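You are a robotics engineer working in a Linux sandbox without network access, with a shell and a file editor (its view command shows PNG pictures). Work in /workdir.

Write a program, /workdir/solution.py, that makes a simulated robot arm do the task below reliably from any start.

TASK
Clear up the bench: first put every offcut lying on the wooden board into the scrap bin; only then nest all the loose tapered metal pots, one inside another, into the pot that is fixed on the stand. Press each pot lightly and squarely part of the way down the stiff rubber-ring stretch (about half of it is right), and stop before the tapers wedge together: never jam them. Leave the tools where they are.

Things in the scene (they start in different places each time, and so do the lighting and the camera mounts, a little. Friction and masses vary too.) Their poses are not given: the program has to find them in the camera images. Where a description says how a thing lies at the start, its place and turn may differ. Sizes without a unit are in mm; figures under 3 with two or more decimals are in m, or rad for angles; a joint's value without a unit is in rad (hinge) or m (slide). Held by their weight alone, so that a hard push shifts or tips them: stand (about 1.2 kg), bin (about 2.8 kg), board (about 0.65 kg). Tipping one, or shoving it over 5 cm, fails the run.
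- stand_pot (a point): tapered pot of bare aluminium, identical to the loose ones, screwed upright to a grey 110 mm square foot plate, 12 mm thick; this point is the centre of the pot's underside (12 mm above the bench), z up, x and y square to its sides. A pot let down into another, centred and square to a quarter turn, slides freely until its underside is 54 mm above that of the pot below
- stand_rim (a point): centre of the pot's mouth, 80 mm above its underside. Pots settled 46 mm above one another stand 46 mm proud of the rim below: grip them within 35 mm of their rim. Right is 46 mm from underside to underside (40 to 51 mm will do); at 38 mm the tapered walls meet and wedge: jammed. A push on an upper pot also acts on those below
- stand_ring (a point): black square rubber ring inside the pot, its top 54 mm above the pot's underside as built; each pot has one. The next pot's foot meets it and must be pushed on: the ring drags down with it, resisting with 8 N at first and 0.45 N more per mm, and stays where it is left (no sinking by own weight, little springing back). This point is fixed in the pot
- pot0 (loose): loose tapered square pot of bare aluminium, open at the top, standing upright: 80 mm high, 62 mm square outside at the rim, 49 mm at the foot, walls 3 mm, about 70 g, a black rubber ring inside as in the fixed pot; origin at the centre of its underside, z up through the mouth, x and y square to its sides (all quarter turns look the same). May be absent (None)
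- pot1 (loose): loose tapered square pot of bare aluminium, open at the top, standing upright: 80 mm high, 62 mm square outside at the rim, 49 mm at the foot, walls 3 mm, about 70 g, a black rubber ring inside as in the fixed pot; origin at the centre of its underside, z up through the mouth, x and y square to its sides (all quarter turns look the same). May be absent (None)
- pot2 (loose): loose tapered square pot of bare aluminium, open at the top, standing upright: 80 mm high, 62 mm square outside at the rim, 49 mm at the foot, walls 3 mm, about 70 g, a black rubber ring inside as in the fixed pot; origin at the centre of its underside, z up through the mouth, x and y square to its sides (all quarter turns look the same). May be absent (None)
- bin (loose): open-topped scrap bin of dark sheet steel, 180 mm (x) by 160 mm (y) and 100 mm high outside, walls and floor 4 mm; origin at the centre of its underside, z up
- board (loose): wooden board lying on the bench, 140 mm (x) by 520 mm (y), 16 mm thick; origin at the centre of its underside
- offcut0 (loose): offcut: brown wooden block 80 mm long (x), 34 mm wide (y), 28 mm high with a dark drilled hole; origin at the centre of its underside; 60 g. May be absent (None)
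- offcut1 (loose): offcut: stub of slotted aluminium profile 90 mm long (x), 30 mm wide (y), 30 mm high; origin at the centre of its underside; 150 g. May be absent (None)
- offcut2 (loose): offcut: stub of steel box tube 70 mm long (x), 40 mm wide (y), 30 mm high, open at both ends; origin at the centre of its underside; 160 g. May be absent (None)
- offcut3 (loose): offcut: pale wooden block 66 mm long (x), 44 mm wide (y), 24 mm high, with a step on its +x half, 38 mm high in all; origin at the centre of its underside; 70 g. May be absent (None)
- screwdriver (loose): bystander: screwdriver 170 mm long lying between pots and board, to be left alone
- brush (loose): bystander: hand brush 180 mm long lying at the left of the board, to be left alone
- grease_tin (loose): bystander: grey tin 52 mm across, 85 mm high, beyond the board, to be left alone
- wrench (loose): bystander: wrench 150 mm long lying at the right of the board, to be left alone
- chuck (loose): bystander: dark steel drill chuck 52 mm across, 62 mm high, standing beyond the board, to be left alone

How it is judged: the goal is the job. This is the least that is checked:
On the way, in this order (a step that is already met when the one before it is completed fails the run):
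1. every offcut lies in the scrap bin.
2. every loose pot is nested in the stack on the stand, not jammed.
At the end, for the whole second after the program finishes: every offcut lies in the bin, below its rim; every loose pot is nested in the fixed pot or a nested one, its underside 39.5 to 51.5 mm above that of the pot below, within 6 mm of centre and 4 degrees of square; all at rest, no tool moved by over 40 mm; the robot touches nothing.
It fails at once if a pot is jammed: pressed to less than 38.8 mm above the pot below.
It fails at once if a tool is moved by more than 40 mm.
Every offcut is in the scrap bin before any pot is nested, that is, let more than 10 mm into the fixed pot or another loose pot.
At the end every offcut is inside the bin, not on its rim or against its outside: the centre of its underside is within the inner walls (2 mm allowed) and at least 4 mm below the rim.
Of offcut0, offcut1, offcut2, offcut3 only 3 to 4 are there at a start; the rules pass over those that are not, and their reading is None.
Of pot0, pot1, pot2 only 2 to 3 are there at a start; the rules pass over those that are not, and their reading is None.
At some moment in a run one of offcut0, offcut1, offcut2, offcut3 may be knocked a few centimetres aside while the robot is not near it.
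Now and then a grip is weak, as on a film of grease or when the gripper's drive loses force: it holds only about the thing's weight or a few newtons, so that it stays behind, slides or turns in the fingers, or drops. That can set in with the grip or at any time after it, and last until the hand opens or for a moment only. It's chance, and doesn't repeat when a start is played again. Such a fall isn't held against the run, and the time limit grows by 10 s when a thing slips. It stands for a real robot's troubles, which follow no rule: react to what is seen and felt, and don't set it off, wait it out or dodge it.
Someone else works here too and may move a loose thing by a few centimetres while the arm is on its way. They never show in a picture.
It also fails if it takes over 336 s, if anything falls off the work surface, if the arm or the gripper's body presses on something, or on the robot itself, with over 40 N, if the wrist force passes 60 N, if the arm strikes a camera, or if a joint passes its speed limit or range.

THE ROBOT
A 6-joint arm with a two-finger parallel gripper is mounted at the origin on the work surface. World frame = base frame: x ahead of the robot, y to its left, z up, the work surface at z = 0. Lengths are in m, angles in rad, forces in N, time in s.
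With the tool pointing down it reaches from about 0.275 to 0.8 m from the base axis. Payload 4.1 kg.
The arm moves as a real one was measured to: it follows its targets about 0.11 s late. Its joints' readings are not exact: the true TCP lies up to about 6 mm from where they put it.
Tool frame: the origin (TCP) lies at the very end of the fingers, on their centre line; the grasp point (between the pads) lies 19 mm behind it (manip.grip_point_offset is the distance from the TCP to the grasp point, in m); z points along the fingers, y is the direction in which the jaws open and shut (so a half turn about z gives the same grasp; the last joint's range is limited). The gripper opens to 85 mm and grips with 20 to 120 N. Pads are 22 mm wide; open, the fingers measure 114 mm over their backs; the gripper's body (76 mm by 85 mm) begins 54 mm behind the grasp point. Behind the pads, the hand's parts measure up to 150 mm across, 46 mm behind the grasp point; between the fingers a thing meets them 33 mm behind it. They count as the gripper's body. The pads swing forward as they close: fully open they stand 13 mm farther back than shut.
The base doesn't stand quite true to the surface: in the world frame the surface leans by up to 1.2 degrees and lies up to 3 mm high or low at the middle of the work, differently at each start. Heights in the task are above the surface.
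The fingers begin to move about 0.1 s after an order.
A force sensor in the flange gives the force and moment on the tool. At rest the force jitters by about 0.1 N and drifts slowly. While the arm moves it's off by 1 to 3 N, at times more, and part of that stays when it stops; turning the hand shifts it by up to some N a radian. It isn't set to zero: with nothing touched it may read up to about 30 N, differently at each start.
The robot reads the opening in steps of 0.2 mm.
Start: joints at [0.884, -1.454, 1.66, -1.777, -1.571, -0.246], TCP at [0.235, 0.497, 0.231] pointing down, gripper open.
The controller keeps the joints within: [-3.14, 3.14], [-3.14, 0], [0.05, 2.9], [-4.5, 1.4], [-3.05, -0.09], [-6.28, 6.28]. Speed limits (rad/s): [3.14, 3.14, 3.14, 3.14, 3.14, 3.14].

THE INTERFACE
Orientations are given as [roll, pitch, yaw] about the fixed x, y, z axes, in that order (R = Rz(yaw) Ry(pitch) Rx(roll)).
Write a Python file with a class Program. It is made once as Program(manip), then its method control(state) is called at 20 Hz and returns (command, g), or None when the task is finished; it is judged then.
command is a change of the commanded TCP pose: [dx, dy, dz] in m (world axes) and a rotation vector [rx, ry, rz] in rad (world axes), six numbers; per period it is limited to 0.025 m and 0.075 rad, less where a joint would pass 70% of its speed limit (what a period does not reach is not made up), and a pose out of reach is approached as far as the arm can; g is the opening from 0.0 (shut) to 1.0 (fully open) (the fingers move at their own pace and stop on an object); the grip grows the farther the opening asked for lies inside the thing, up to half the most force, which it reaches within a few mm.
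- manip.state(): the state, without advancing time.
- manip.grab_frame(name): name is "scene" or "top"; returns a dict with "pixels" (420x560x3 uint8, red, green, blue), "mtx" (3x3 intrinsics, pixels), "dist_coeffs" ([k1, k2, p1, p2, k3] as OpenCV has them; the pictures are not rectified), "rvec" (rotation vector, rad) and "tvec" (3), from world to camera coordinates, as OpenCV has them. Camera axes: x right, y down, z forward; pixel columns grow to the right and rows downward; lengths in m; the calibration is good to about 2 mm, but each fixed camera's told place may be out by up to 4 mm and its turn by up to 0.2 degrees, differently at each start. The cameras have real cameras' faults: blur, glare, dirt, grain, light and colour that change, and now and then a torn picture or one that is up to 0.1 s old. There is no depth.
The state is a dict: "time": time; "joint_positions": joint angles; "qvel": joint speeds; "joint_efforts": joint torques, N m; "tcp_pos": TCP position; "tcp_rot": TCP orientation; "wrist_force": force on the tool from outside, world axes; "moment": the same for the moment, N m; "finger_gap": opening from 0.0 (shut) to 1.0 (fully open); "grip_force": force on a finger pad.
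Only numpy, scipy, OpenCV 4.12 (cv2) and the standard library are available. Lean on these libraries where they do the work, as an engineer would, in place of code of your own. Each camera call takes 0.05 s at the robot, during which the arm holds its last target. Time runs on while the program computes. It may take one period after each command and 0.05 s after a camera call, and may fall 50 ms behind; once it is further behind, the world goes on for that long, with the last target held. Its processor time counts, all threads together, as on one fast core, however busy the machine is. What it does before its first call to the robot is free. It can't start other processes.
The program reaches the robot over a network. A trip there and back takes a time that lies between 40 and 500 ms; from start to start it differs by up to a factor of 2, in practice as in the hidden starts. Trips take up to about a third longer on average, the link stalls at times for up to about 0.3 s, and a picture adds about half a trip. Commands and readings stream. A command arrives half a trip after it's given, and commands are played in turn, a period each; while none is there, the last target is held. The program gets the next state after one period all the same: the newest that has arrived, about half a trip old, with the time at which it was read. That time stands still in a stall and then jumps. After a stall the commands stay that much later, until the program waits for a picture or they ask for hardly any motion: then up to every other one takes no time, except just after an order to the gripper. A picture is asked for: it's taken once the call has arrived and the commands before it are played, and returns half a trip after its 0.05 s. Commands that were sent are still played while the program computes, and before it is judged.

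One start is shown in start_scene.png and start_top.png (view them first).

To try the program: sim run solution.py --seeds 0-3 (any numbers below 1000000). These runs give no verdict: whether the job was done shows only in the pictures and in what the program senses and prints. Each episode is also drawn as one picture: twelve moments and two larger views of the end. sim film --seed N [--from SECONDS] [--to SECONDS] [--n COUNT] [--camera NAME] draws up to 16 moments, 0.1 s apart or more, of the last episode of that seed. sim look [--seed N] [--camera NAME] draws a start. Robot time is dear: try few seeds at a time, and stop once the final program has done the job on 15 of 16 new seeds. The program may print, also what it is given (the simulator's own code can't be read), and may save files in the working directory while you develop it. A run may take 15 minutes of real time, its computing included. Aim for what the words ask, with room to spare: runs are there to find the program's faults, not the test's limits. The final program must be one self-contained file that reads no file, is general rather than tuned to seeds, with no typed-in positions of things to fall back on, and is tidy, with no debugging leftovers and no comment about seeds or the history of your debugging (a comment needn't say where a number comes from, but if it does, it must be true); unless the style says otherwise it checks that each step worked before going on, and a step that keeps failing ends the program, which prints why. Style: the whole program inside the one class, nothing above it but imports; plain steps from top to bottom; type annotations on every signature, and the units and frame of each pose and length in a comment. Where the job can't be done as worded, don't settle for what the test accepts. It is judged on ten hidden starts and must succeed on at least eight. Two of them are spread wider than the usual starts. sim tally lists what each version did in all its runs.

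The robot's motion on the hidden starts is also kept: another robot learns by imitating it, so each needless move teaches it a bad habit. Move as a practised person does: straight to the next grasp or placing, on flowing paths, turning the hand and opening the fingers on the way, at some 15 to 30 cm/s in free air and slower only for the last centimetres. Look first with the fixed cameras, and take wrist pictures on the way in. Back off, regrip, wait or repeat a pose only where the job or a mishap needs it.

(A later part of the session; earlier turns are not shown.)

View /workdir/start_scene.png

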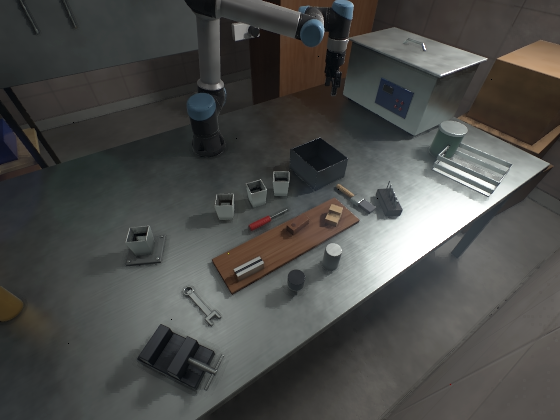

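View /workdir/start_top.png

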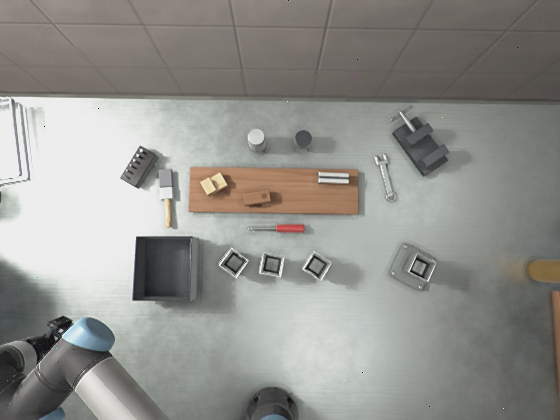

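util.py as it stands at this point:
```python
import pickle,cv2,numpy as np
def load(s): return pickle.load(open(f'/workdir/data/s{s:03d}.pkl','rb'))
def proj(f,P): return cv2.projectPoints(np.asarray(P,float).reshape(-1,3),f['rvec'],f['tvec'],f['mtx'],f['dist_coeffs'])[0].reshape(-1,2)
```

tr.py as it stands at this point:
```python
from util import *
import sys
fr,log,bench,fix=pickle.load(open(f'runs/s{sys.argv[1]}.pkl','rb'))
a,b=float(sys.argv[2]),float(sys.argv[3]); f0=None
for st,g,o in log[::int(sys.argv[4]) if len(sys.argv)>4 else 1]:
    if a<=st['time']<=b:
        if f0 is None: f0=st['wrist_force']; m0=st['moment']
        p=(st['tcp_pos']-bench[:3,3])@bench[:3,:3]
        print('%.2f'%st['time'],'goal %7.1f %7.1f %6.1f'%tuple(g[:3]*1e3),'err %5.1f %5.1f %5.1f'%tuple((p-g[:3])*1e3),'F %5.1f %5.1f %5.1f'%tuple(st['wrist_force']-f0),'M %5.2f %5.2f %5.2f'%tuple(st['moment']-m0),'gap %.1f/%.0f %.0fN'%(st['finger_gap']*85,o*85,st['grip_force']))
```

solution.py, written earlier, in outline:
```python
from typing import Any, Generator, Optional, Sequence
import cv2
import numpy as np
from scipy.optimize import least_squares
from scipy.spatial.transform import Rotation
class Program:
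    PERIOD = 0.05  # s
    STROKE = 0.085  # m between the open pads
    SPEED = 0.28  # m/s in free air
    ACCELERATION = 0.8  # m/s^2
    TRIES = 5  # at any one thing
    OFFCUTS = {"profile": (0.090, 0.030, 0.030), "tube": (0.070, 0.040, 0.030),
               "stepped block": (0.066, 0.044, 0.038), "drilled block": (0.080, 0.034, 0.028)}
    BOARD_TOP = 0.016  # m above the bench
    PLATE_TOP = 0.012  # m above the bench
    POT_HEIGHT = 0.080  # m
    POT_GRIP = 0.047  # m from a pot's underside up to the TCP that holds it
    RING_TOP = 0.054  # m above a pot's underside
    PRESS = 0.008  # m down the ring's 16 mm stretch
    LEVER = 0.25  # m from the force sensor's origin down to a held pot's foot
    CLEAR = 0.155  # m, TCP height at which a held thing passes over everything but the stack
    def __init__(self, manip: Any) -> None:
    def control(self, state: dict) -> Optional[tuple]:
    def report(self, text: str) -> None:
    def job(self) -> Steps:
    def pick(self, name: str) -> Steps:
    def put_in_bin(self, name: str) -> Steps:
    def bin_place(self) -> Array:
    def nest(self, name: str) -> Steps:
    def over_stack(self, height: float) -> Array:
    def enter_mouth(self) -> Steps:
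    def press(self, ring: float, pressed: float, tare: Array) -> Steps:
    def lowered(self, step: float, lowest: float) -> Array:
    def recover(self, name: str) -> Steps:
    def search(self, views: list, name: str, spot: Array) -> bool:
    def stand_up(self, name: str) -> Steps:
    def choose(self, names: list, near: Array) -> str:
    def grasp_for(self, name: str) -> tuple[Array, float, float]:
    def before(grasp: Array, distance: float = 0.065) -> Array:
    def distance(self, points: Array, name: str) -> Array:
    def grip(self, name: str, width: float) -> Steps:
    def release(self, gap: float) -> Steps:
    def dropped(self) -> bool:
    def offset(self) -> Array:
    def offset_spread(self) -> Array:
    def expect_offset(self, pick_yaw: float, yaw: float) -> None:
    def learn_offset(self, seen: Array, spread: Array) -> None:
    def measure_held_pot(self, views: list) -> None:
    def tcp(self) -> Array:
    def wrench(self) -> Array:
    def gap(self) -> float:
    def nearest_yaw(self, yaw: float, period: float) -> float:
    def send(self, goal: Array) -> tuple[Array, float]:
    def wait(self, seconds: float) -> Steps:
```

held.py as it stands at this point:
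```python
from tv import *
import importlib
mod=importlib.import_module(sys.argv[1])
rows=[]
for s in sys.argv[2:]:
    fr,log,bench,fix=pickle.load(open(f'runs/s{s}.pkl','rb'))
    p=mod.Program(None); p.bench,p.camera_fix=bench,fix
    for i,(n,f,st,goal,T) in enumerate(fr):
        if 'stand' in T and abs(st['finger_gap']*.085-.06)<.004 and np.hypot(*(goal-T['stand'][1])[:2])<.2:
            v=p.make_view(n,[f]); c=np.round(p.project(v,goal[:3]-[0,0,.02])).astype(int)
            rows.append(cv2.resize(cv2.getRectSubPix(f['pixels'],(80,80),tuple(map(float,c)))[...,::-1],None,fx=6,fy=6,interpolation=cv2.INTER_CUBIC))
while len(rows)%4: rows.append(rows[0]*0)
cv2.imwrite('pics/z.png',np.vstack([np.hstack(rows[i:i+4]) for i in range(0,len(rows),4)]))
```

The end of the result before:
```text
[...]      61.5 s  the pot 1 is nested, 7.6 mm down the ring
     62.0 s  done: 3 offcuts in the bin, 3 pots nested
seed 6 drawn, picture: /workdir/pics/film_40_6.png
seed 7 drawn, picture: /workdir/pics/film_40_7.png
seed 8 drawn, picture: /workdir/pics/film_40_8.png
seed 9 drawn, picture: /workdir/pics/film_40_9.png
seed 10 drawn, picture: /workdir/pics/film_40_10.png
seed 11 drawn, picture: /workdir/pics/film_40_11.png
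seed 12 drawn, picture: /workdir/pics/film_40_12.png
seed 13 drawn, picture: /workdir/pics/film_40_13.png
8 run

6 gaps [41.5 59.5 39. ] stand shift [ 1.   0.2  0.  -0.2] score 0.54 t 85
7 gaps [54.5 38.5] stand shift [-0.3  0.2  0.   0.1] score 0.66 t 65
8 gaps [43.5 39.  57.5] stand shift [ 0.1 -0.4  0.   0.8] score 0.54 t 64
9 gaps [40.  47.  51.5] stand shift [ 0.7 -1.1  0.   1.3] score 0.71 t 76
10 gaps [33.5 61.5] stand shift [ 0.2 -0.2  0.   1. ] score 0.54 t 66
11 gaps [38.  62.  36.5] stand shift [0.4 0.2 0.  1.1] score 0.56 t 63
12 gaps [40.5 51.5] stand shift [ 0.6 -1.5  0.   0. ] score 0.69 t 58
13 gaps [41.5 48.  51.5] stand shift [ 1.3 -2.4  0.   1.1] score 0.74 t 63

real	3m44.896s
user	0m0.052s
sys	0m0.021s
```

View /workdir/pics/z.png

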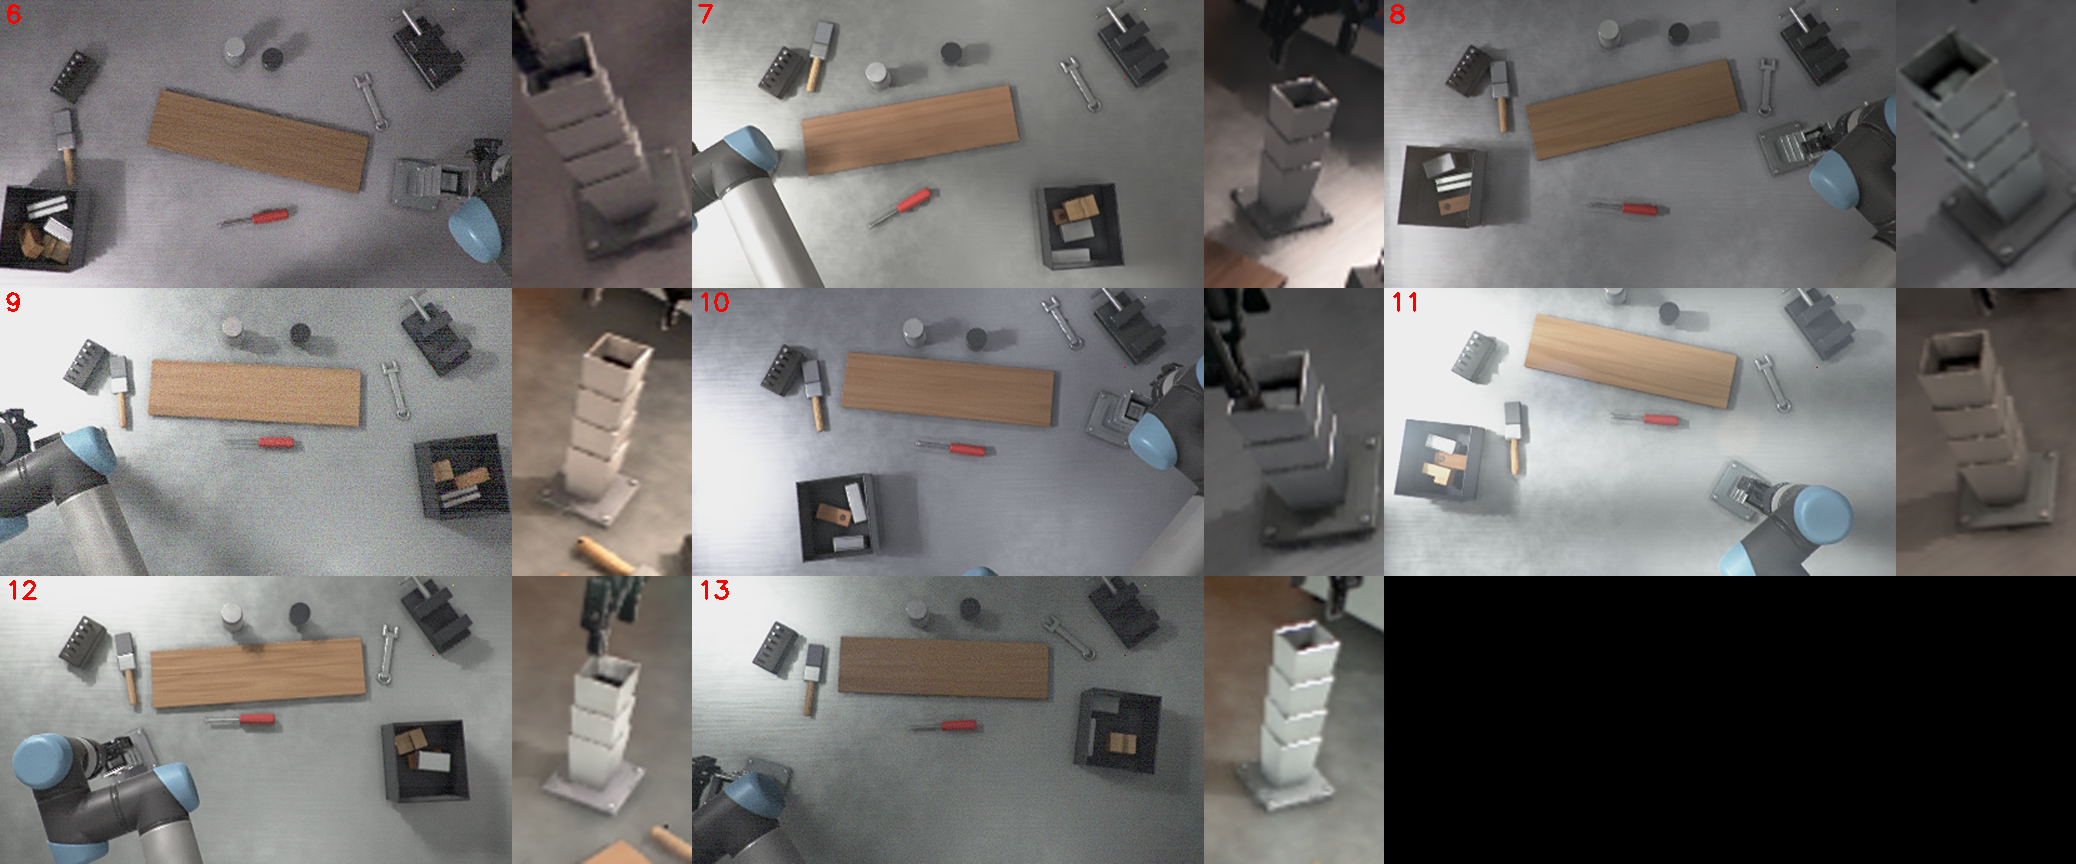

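```bash
cd /workdir; cat > pl.py <<'E'
from util import *
import sys
from solution import Program
def plot(im,x,y,xr,yr,col):
    h,w=im.shape[:2]; P=np.c_[(np.array(x)-xr[0])/(xr[1]-xr[0])*w,h-(np.array(y)-yr[0])/(yr[1]-yr[0])*h]
    cv2.polylines(im,[np.clip(P,-1e4,1e4).astype(np.int32)],False,col,1,cv2.LINE_AA)
rows=[]
for s in sys.argv[1:]:
    fr,log,bench,fix=pickle.load(open(f'runs/s{s}.pkl','rb'))
    p=Program(None); p.bench,p.camera_fix=bench,fix; st=fr[-1][4]['stand'][1]
    v=p.make_view('scene',[fr[-1][1]]); eye=p.camera(v)[1]
    a=np.full((260,620,3),255,np.uint8); z=np.arange(.06,.25,.00025)
    for k in range(4): plot(a,[80+46*k]*2,[0,1],(60,250),(0,1),(200,200,200))
    for k,col in zip(range(4),[(255,0,0),(0,0,255)]*2):
        q=st+[0,0,0,k*np.pi/2]; d=eye-st[:3]
        if np.array([np.cos(q[3]),np.sin(q[3])])@d[:2]/np.hypot(*d[:2])>.3:
            P=np.stack(np.meshgrid([.0295],np.linspace(-.02,.02,21),z,indexing='ij'),-1)[0]
            pr=cv2.remap(v['image'],np.float32(p.project(v,p.place(P,q))),None,cv2.INTER_CUBIC).mean((0,2))
            plot(a,z*1e3,pr,(60,250),(0,240),col)
    b=np.full((260,340,3),255,np.uint8)
    for y in (8,10,12,14): plot(b,[-3,11],[y,y],(-3,11),(0,17),(220,220,220))
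    plot(b,[0,10],[8,12.5],(-3,11),(0,17),(0,0,0))
    Z=np.array([((l[0]['tcp_pos']-bench[:3,3])@bench[:3,:3]) for l in log]); F=np.array([l[0]['wrist_force'][2] for l in log]); G=np.array([l[0]['grip_force'] for l in log])
    near=(np.hypot(*(Z[:,:2]-st[:2]).T)<.012)&(G>20); idx=np.flatnonzero(near); segs=np.split(idx,np.flatnonzero(np.diff(idx)>5)+1)
    for sg,col in zip(segs,[(255,0,0),(0,160,0),(0,0,255),(0,160,160),(160,0,160)]):
        sg=sg[:np.argmin(Z[sg,2])+1]; zz=Z[sg,2]; m=(zz>zz[-1]+.018)&(zz<zz[-1]+.032)
        if m.sum()<2: continue
        f=F[sg]-np.median(F[sg][m]); i=np.flatnonzero((f>5.5)&(zz<zz[-1]+.015))
        if len(i): plot(b,(zz[i[0]]-zz)*1e3,f,(-3,11),(0,17),col)
    cv2.putText(a,s,(5,22),0,.8,(0,0,0),2); rows.append(np.hstack([a,b]))
    gap=np.array([l[0]['finger_gap']*85 for l in log]); T=np.array([l[0]['time'] for l in log]); O=np.array([l[2] for l in log])
    for i in np.flatnonzero((gap[1:]<20)&(gap[:-1]>=20)): print(s,'loss at %.1f'%T[i],G[i-16:i].round().astype(int))
if len(rows)%2: rows.append(rows[0]*0)
cv2.imwrite('pics/z.png',np.vstack([np.hstack(rows[i:i+2]) for i in range(0,len(rows),2)]))
E
python3 pl.py 2 3 4 5 6 7 8 9 10 11 12 13
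```

View /workdir/pics/z.png

```text
5 loss at 6.2 [ 0  0  0 60 60 60 60 60 11  4  4  3  3  2  0  0]
6 loss at 6.0 [ 0  0  0  0 52 60 60 60 60 26 11 10  9  8  6  4]
6 loss at 11.5 [ 2  2 60 60 60 60 60 10  6  5  5  5  4  4  3  4]
9 loss at 14.7 [ 0  0  0  0 47 60 60 60 60 26  6  4  4  4  3  2]
10 loss at 6.8 [60 60 60 60 19  7  5  5  5  5  5  4  4  3  4  0]
12 loss at 14.3 [ 0  0  0  0 47 60 60 60 60 26  5  2  2  2  1  1]
12 loss at 27.2 [ 0  0  0 36 60 61 61 60 60 19  9  7  6  5  0  0]
```

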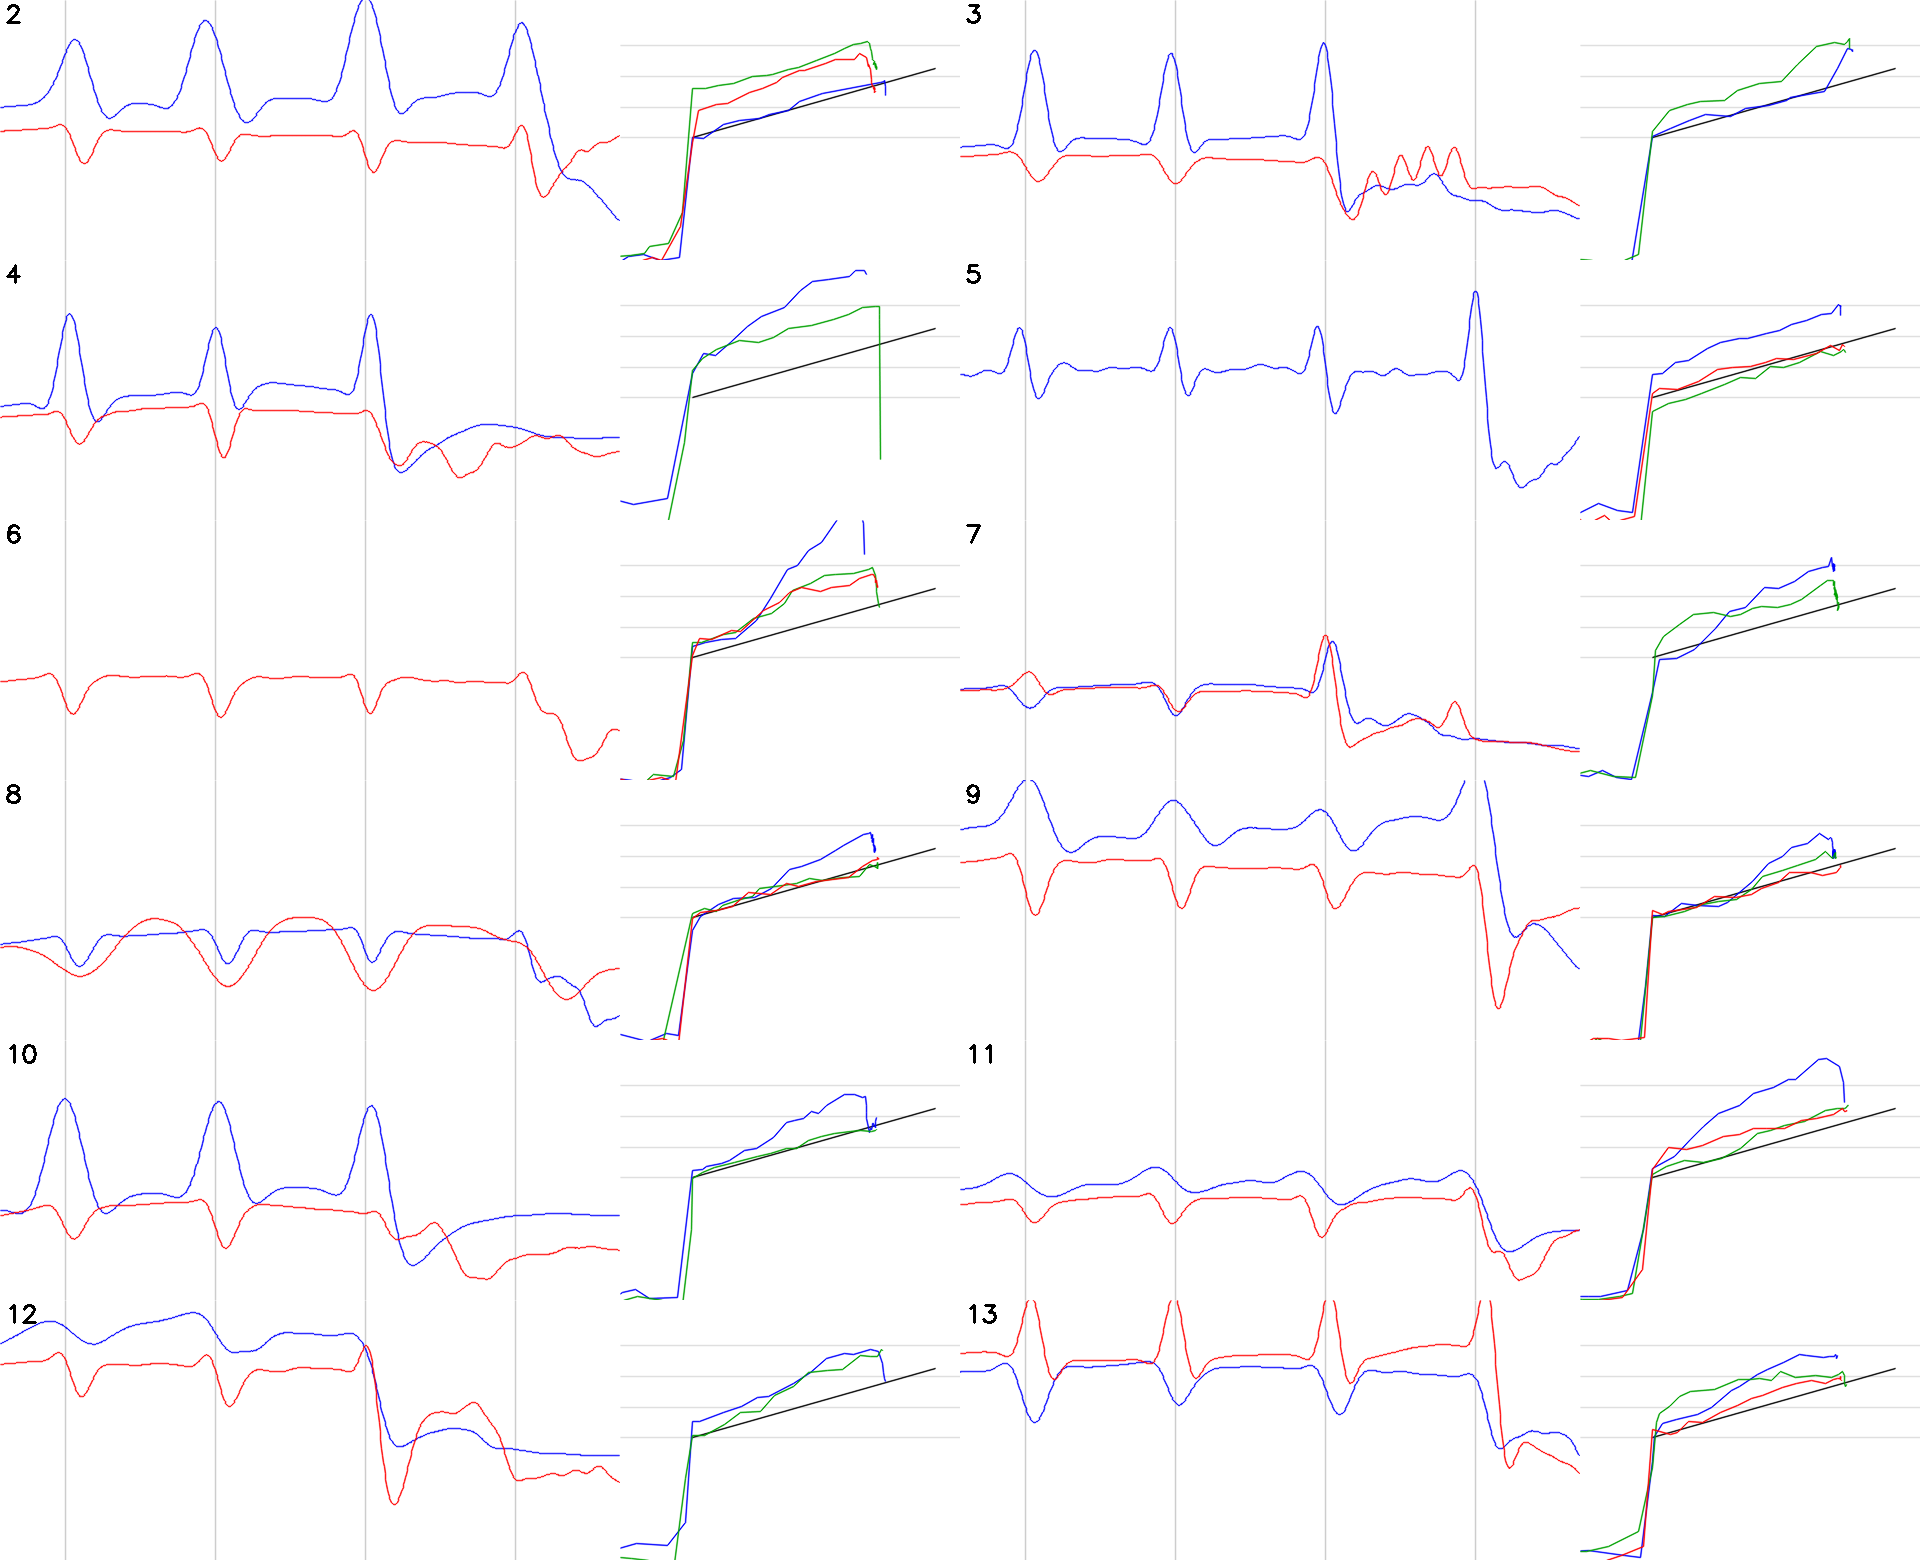

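```bash
cd /workdir; python3 tr.py 6 56.9 58.8 | cut -c1-110; echo; python3 tr.py 11 37.7 39.6| cut -c1-110; echo; python3 tr.py 12 55.0 56.6| cut -c1-110; python3 - <<'E'
from util import *
for s in range(2,14):
    fr,log,bench,fix=pickle.load(open(f'runs/s{s}.pkl','rb'))
    G=np.array([l[0]['grip_force'] for l in log]);gap=np.array([l[0]['finger_gap']*85 for l in log]);O=np.array([l[2]*1e3 for l in log]);T=np.array([l[0]['time'] for l in log])
    m=np.array([i>10 and O[i-10:i+1].max()<gap[i]-5 and G[i]<40 and gap[i]>24 for i in range(len(G))])
    print(s,[(round(T[i],1),round(gap[i]),round(G[i])) for i in np.flatnonzero(m&~np.roll(m,1))],m.sum())
E
```

```text
56.93 goal   473.5  -413.2  134.4 err  -0.0   0.1   3.6 F   0.0   0.0   0.0 M  0.00  0.00  0.00 gap 60.0/4 65N
56.99 goal   473.5  -413.2  133.2 err  -0.1   0.1   4.1 F   0.1  -0.4  -0.6 M  0.00  0.01  0.00 gap 60.0/4 65N
57.03 goal   473.5  -413.2  132.0 err  -0.1   0.1   4.9 F  -0.1  -0.4  -0.6 M -0.02  0.02 -0.01 gap 60.0/4 65N
57.08 goal   473.5  -413.2  130.8 err  -0.0   0.0   5.7 F  -0.4  -0.6  -0.8 M -0.01  0.02 -0.00 gap 60.0/4 65N
57.12 goal   473.5  -413.2  129.6 err  -0.0   0.0   6.4 F  -0.3  -0.4  -0.4 M -0.01  0.01 -0.02 gap 60.0/4 65N
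57.19 goal   473.5  -413.2  128.4 err  -0.0   0.0   6.7 F  -0.3   0.1  -0.6 M -0.00  0.02 -0.01 gap 60.0/4 65N
57.24 goal   473.5  -413.2  127.2 err  -0.0   0.0   6.9 F  -0.2  -0.2  -0.3 M -0.01  0.02  0.01 gap 60.0/4 65N
57.29 goal   473.5  -413.2  126.0 err  -0.0   0.0   7.0 F  -0.4  -0.0  -0.4 M -0.00  0.02 -0.02 gap 60.0/4 65N
57.33 goal   473.5  -413.2  125.0 err  -0.0   0.0   7.0 F  -0.1   0.3  -0.9 M  0.00  0.03 -0.02 gap 60.0/4 65N
57.38 goal   473.5  -413.2  123.8 err  -0.0   0.0   7.0 F  -0.1  -0.4  -0.7 M -0.02  0.01 -0.01 gap 60.0/4 65N
57.42 goal   473.5  -413.2  122.8 err  -0.0   0.1   7.0 F  -0.2  -0.3  -0.8 M -0.01  0.01 -0.00 gap 60.0/4 65N
57.48 goal   473.5  -413.2  121.6 err  -0.0   0.0   6.8 F  -0.3  -0.5  -0.5 M -0.00 -0.00 -0.01 gap 60.0/4 65N
57.54 goal   473.5  -413.2  120.4 err  -0.0   0.1   6.6 F   0.0  -0.4   0.0 M -0.02 -0.00 -0.02 gap 60.0/4 65N
57.58 goal   473.5  -413.2  119.2 err  -0.0   0.0   7.0 F  -0.0  -0.8  -0.5 M -0.02  0.03 -0.02 gap 60.0/4 65N
57.63 goal   473.5  -413.2  118.0 err  -0.0   0.1   6.9 F  -0.0  -0.4  -0.4 M -0.01  0.01 -0.03 gap 60.0/4 65N
57.67 goal   473.5  -413.2  117.2 err  -0.0   0.1   7.0 F  -0.3   0.0  -0.1 M -0.01  0.01 -0.02 gap 60.0/4 65N
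57.74 goal   473.5  -413.2  117.2 err  -0.0   0.1   5.4 F  -0.4  -0.1  -0.3 M  0.00  0.01 -0.01 gap 60.0/4 65N
57.78 goal   473.5  -413.2  116.6 err  -0.1   0.0   5.0 F  -0.2   0.0  -0.7 M  0.00  0.01 -0.00 gap 60.0/4 65N
57.83 goal   473.5  -413.2  115.8 err  -0.0   0.0   4.8 F   0.0  -0.4  -0.5 M -0.02 -0.00 -0.02 gap 60.0/4 65N
57.87 goal   473.5  -413.2  115.0 err  -0.0   0.0   4.7 F  -0.3  -0.3  -0.4 M -0.02  0.02 -0.00 gap 60.0/4 65N
57.93 goal   473.5  -413.2  114.2 err  -0.0   0.0   4.0 F  -0.4   0.1  -0.6 M  0.01  0.01 -0.02 gap 60.0/4 65N
57.98 goal   473.5  -413.2  113.4 err  -0.1   0.1   4.2 F  -0.2  -0.2  -0.6 M -0.00  0.01 -0.01 gap 60.0/4 65N
58.03 goal   473.5  -413.2  112.6 err  -0.1   0.0   4.4 F  -0.3  -0.7  -0.3 M -0.02  0.02 -0.02 gap 60.0/4 65N
58.08 goal   473.5  -413.2  111.8 err  -0.0   0.0   4.8 F  -0.3  -0.4   0.2 M  0.01  0.03 -0.02 gap 60.0/4 65N
58.14 goal   473.4  -413.2  111.1 err   0.1  -0.2   5.0 F  -2.1   1.7   8.2 M  0.50  0.73 -0.01 gap 60.0/4 65N
58.19 goal   473.4  -413.1  110.5 err   0.2  -0.2   5.0 F  -2.7   1.7   8.5 M  0.53  0.77  0.00 gap 60.0/4 65N
58.24 goal   473.3  -413.1  109.9 err   0.3  -0.3   5.0 F  -2.5   2.0   8.7 M  0.56  0.80  0.00 gap 60.0/4 65N
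58.28 goal   473.2  -413.0  109.3 err   0.3  -0.4   5.0 F  -2.5   2.7   8.7 M  0.63  0.82 -0.02 gap 60.0/4 65N
58.34 goal   473.1  -412.9  108.5 err   0.5  -0.4   4.9 F  -2.5   3.2   9.9 M  0.82  0.90 -0.07 gap 60.0/4 65N
58.38 goal   473.0  -412.8  107.9 err   0.6  -0.5   5.0 F  -2.6   3.4  11.3 M  0.96  0.94 -0.13 gap 60.0/4 65N
58.44 goal   472.9  -412.7  107.3 err   0.7  -0.6   4.9 F  -2.8   4.2  13.2 M  1.13  0.95 -0.22 gap 60.0/4 66N
58.48 goal   472.8  -412.6  107.3 err   0.7  -0.7   4.5 F  -2.3   4.2  13.5 M  1.06  0.87 -0.19 gap 60.0/4 66N
58.52 goal   472.8  -412.5  107.3 err   0.8  -0.8   4.0 F  -2.2   4.0  14.5 M  1.10  0.81 -0.23 gap 60.0/4 66N
58.58 goal   472.7  -412.4  107.3 err   0.8  -0.9   3.5 F  -1.9   3.7  15.0 M  1.02  0.70 -0.23 gap 60.0/4 66N
58.64 goal   473.5  -413.3  110.0 err   0.0   0.0   0.0 F  -1.2   3.6  16.8 M  0.90  0.52 -0.27 gap 60.0/4 66N
58.69 goal   473.5  -413.3  110.0 err  -0.0   0.0  -0.5 F  -0.9   1.9  17.6 M  0.74  0.41 -0.33 gap 60.0/4 66N
58.73 goal   473.5  -413.3  110.0 err  -0.0   0.0  -0.7 F  -0.5   1.5  17.9 M  0.62  0.30 -0.32 gap 60.0/4 66N
58.79 goal   473.5  -413.3  110.0 err  -0.1   0.1  -1.0 F   0.7   0.5  16.2 M  0.25 -0.02 -0.24 gap 60.0/4 66N

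37.70 goal   380.7  -243.3  129.7 err  -0.0   0.0   5.8 F   0.0   0.0   0.0 M  0.00  0.00  0.00 gap 59.9/4 65N
37.74 goal   380.7  -243.3  128.5 err  -0.0   0.0   6.6 F  -0.0  -0.5   0.2 M  0.01  0.00  0.00 gap 59.9/4 65N
37.79 goal   380.7  -243.3  127.4 err  -0.0  -0.0   7.0 F   0.2  -0.4   0.8 M -0.01  0.00  0.02 gap 59.9/4 65N
37.83 goal   380.7  -243.3  126.6 err  -0.0  -0.0   7.0 F  -0.8   0.0   0.9 M -0.00  0.01  0.01 gap 59.9/4 65N
37.90 goal   380.7  -243.3  125.4 err  -0.0   0.0   6.7 F  -0.3  -0.2   1.1 M  0.01  0.01  0.00 gap 59.9/4 65N
37.92 goal   380.7  -243.3  124.5 err  -0.0   0.0   7.0 F  -0.3  -0.5   0.7 M  0.00  0.00  0.00 gap 59.9/4 65N
38.00 goal   380.7  -243.3  123.3 err  -0.0   0.0   6.4 F  -0.4  -0.1   0.7 M -0.00  0.02  0.01 gap 59.9/4 65N
38.04 goal   380.7  -243.3  122.1 err  -0.0   0.0   6.6 F  -0.4   0.1   0.5 M  0.01  0.00  0.00 gap 59.9/4 65N
38.10 goal   380.7  -243.3  120.9 err  -0.0   0.0   6.6 F  -0.4   0.0   0.5 M -0.00  0.01  0.00 gap 59.9/4 65N
38.12 goal   380.7  -243.3  120.2 err  -0.0   0.0   7.0 F  -0.5  -0.1   0.3 M  0.01  0.01  0.00 gap 59.9/4 65N
38.18 goal   380.7  -243.3  119.0 err  -0.0   0.0   6.8 F  -0.3  -0.3  -0.2 M -0.00 -0.00  0.00 gap 59.9/4 65N
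38.23 goal   380.7  -243.3  118.0 err  -0.0  -0.0   7.0 F  -0.6  -0.1   0.2 M -0.00  0.00  0.01 gap 59.9/4 65N
38.27 goal   380.7  -243.3  117.1 err  -0.0  -0.0   7.0 F  -0.4   0.1  -0.0 M -0.00  0.01 -0.00 gap 59.9/4 65N
38.34 goal   380.7  -243.3  117.1 err  -0.0  -0.0   5.3 F  -0.1   0.0   0.3 M -0.00  0.01  0.02 gap 59.9/4 65N
38.40 goal   380.7  -243.3  116.3 err  -0.0   0.0   4.8 F  -0.0  -0.4   0.5 M  0.01  0.02  0.01 gap 59.9/4 65N
38.43 goal   380.7  -243.3  115.5 err  -0.0   0.0   4.9 F  -0.3  -0.4   0.6 M -0.01 -0.00 -0.00 gap 59.9/4 65N
38.49 goal   380.7  -243.3  114.7 err  -0.0   0.0   4.5 F  -0.1  -0.4   0.2 M -0.01 -0.01 -0.01 gap 59.9/4 65N
38.52 goal   380.7  -243.3  113.9 err  -0.0  -0.0   4.7 F   0.0  -0.2   0.9 M -0.03 -0.06 -0.01 gap 59.9/4 65N
38.59 goal   380.7  -243.3  113.1 err  -0.0   0.0   4.4 F   0.6  -0.8   0.7 M -0.07 -0.11  0.01 gap 59.9/4 65N
38.64 goal   380.7  -243.3  112.3 err  -0.0  -0.0   4.7 F   0.7  -0.6   0.8 M -0.08 -0.12 -0.00 gap 59.9/4 65N
38.69 goal   380.7  -243.3  111.5 err   0.0  -0.0   4.9 F   0.7  -0.8   0.8 M -0.10 -0.15 -0.00 gap 59.9/4 65N
38.73 goal   380.7  -243.3  110.9 err   0.0  -0.0   5.0 F   0.3  -1.0   0.8 M -0.12 -0.18 -0.01 gap 59.9/4 65N
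38.80 goal   380.7  -243.4  110.1 err   0.0  -0.1   4.7 F   0.6  -0.6   1.1 M -0.16 -0.24 -0.02 gap 59.9/4 65N
38.84 goal   380.8  -243.4  109.3 err  -0.0  -0.1   4.8 F   1.4  -0.5   5.2 M -0.11 -0.40 -0.03 gap 59.9/4 65N
38.88 goal   380.8  -243.3  108.7 err   0.2  -0.2   5.0 F   0.7   0.9   9.2 M  0.32 -0.20  0.00 gap 59.9/4 65N
38.95 goal   380.8  -243.3  107.9 err   0.3  -0.3   4.9 F   0.9   1.7   9.9 M  0.35 -0.21 -0.05 gap 59.9/4 65N
39.00 goal   380.8  -243.3  107.2 err   0.3  -0.3   5.0 F   1.1   1.1  11.0 M  0.42 -0.24 -0.10 gap 59.9/4 65N
39.04 goal   380.8  -243.3  106.6 err   0.4  -0.4   5.0 F   1.5   1.2  11.9 M  0.48 -0.27 -0.14 gap 59.9/4 66N
39.08 goal   380.8  -243.3  106.0 err   0.5  -0.4   5.0 F   1.5   1.6  12.8 M  0.57 -0.29 -0.17 gap 60.0/4 66N
39.15 goal   380.8  -243.2  105.2 err   0.5  -0.5   4.9 F   1.8   2.5  13.3 M  0.58 -0.28 -0.17 gap 60.0/4 66N
39.19 goal   380.8  -243.2  104.9 err   0.6  -0.5   4.7 F   1.8   2.8  14.1 M  0.63 -0.35 -0.18 gap 60.0/4 66N
39.25 goal   380.8  -243.1  104.9 err   0.6  -0.6   3.8 F   2.3   2.6  14.4 M  0.64 -0.41 -0.17 gap 60.0/4 66N
39.30 goal   380.8  -243.1  104.9 err   0.6  -0.6   3.2 F   2.2   2.8  14.9 M  0.64 -0.47 -0.15 gap 60.0/4 66N
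39.33 goal   380.8  -243.0  104.9 err   0.6  -0.6   2.9 F   2.5   3.2  15.0 M  0.66 -0.49 -0.17 gap 60.0/4 66N
39.40 goal   381.4  -243.6  106.9 err   0.0   0.0   0.0 F   1.6   3.1  16.2 M  0.75 -0.40 -0.20 gap 60.0/4 66N
39.43 goal   381.4  -243.6  106.9 err   0.0  -0.0  -0.3 F   1.2   3.1  16.3 M  0.69 -0.32 -0.19 gap 60.0/4 66N
39.43 goal   381.4  -243.6  106.9 err   0.0  -0.0  -0.3 F   1.2   3.1  16.3 M  0.69 -0.32 -0.19 gap 60.0/4 66N
39.52 goal   381.4  -243.6  106.9 err  -0.0   0.0  -0.9 F   1.7   2.2  15.8 M  0.55 -0.32 -0.12 gap 60.0/4 66N
39.59 goal   381.4  -243.6  106.9 err  -0.0   0.1  -1.0 F   1.6   1.3  14.7 M  0.34 -0.31 -0.03 gap 60.0/4 66N

55.01 goal   441.6   296.6  174.2 err  -0.0  -0.0   6.5 F   0.0   0.0   0.0 M  0.00  0.00  0.00 gap 60.0/4 65N
55.05 goal   441.6   296.6  173.0 err  -0.0  -0.0   6.8 F  -0.1  -0.0  -0.3 M  0.00 -0.01  0.00 gap 60.0/4 65N
55.11 goal   441.6   296.6  171.8 err  -0.0  -0.0   6.6 F  -0.3  -0.1   0.1 M  0.01 -0.01  0.02 gap 60.0/4 65N
55.16 goal   441.6   296.6  170.6 err  -0.0  -0.1   6.6 F  -0.4   0.1  -0.2 M  0.01 -0.01  0.03 gap 60.0/4 65N
55.21 goal   441.6   296.6  169.4 err  -0.0  -0.0   6.6 F  -0.0   0.0   0.4 M  0.01  0.01  0.02 gap 60.0/4 65N
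55.26 goal   441.6   296.6  168.2 err  -0.0  -0.0   6.6 F  -0.0  -0.2   0.3 M  0.00 -0.02  0.02 gap 60.0/4 65N
55.30 goal   441.6   296.6  167.0 err  -0.0  -0.0   6.8 F  -0.1   0.3   0.3 M -0.02 -0.01  0.01 gap 60.0/4 65N
55.35 goal   441.6   296.6  165.8 err  -0.0  -0.0   6.9 F  -0.2   0.7  -0.1 M -0.01 -0.01  0.01 gap 60.0/4 65N
55.39 goal   441.6   296.6  164.7 err  -0.0  -0.0   7.0 F   0.3   0.4   0.3 M -0.02  0.02 -0.01 gap 60.0/4 65N
55.46 goal   441.6   296.6  163.5 err  -0.0  -0.0   6.6 F   0.1  -0.1   0.3 M  0.02  0.01 -0.00 gap 60.0/4 65N
55.49 goal   441.6   296.6  162.3 err  -0.0  -0.0   7.0 F   0.3   0.2   0.2 M -0.00 -0.00  0.00 gap 60.0/4 65N
55.56 goal   441.6   296.6  162.3 err  -0.1  -0.0   5.4 F   0.4   0.1   0.0 M -0.00 -0.00  0.02 gap 60.0/4 65N
55.59 goal   441.6   296.6  161.8 err  -0.0  -0.0   5.0 F  -0.1   0.2   0.2 M  0.01 -0.01 -0.00 gap 60.0/4 65N
55.66 goal   441.6   296.6  161.0 err  -0.0  -0.0   4.2 F  -0.2   0.9   0.1 M -0.02 -0.01  0.01 gap 60.0/4 65N
55.70 goal   441.6   296.6  160.2 err  -0.0  -0.0   4.0 F   0.3   0.4  -0.0 M -0.01  0.01 -0.01 gap 60.0/4 65N
55.75 goal   441.6   296.6  159.4 err  -0.0  -0.0   3.8 F   0.0   0.6  -0.2 M -0.01 -0.01 -0.00 gap 60.0/4 65N
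55.80 goal   441.6   296.6  158.6 err  -0.1  -0.0   3.9 F   0.1   0.4  -0.4 M -0.03 -0.01  0.01 gap 60.0/4 65N
55.85 goal   441.6   296.6  157.8 err  -0.0   0.0   4.2 F  -1.3   0.6   5.2 M  0.21  0.28  0.01 gap 60.0/4 65N
55.91 goal   441.5   296.6  157.0 err   0.2   0.2   4.7 F  -1.6   0.6   8.0 M  0.12  0.48  0.01 gap 60.0/4 65N
55.95 goal   441.5   296.6  156.3 err   0.3   0.2   5.0 F  -1.6   0.4   8.0 M  0.10  0.51  0.01 gap 60.0/4 65N
56.01 goal   441.4   296.6  155.5 err   0.3   0.2   4.9 F  -2.0   0.6   8.7 M  0.13  0.52  0.01 gap 60.0/4 65N
56.05 goal   441.4   296.6  154.8 err   0.4   0.2   5.0 F  -1.6   0.5   9.5 M  0.13  0.55 -0.01 gap 60.0/4 65N
56.11 goal   441.4   296.6  154.0 err   0.5   0.2   5.0 F  -1.7   0.4   9.6 M  0.16  0.60 -0.02 gap 60.0/4 65N
56.15 goal   441.3   296.6  153.4 err   0.5   0.2   5.0 F  -2.1   0.9  10.6 M  0.16  0.62 -0.01 gap 60.0/4 65N
56.21 goal   441.3   296.6  153.0 err   0.6   0.2   4.6 F  -2.0   0.2  11.2 M  0.13  0.61 -0.00 gap 60.0/4 65N
56.25 goal   441.2   296.6  153.0 err   0.6   0.2   4.0 F  -1.6  -0.4  12.1 M  0.00  0.53  0.01 gap 60.0/4 65N
56.31 goal   441.2   296.6  153.0 err   0.7   0.2   3.3 F  -1.3  -0.6  12.2 M -0.06  0.49  0.03 gap 60.0/4 65N
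56.35 goal   441.2   296.6  153.0 err   0.7   0.2   2.6 F  -1.5  -1.0  12.3 M -0.16  0.41  0.05 gap 60.0/4 65N
56.41 goal   441.2   296.6  153.0 err   0.7   0.2   1.9 F  -1.4  -1.5  13.3 M -0.23  0.34  0.07 gap 60.0/4 66N
56.45 goal   441.2   296.6  153.0 err   0.7   0.1   1.5 F  -0.9  -1.6  13.1 M -0.31  0.29  0.08 gap 60.0/4 66N
56.49 goal   441.2   296.6  153.0 err   0.6   0.1   1.2 F  -0.9  -1.0  13.2 M -0.34  0.27  0.08 gap 60.0/7 66N
56.56 goal   441.2   296.6  153.0 err   0.6   0.1   1.0 F  -0.8  -1.2  13.6 M -0.33  0.27  0.09 gap 60.0/7 66N
56.58 goal   441.2   296.6  153.0 err   0.6   0.1   1.0 F  -0.9  -1.3  13.6 M -0.33  0.25  0.08 gap 60.0/7 66N
2 [] 0
3 [] 0
4 [] 0
5 [(np.float64(5.9), 34, 4), (np.float64(11.9), 34, 6)] 10
6 [(np.float64(5.7), 30, 11), (np.float64(11.1), 30, 10)] 16
7 [] 0
8 [] 0
9 [(np.float64(14.5), 30, 6), (np.float64(36.8), 61, 11)] 23
10 [(np.float64(5.5), 66, 0), (np.float64(6.2), 33, 19)] 13
11 [] 0
12 [(np.float64(14.0), 34, 5), (np.float64(26.9), 40, 9)] 13
13 [] 0
```

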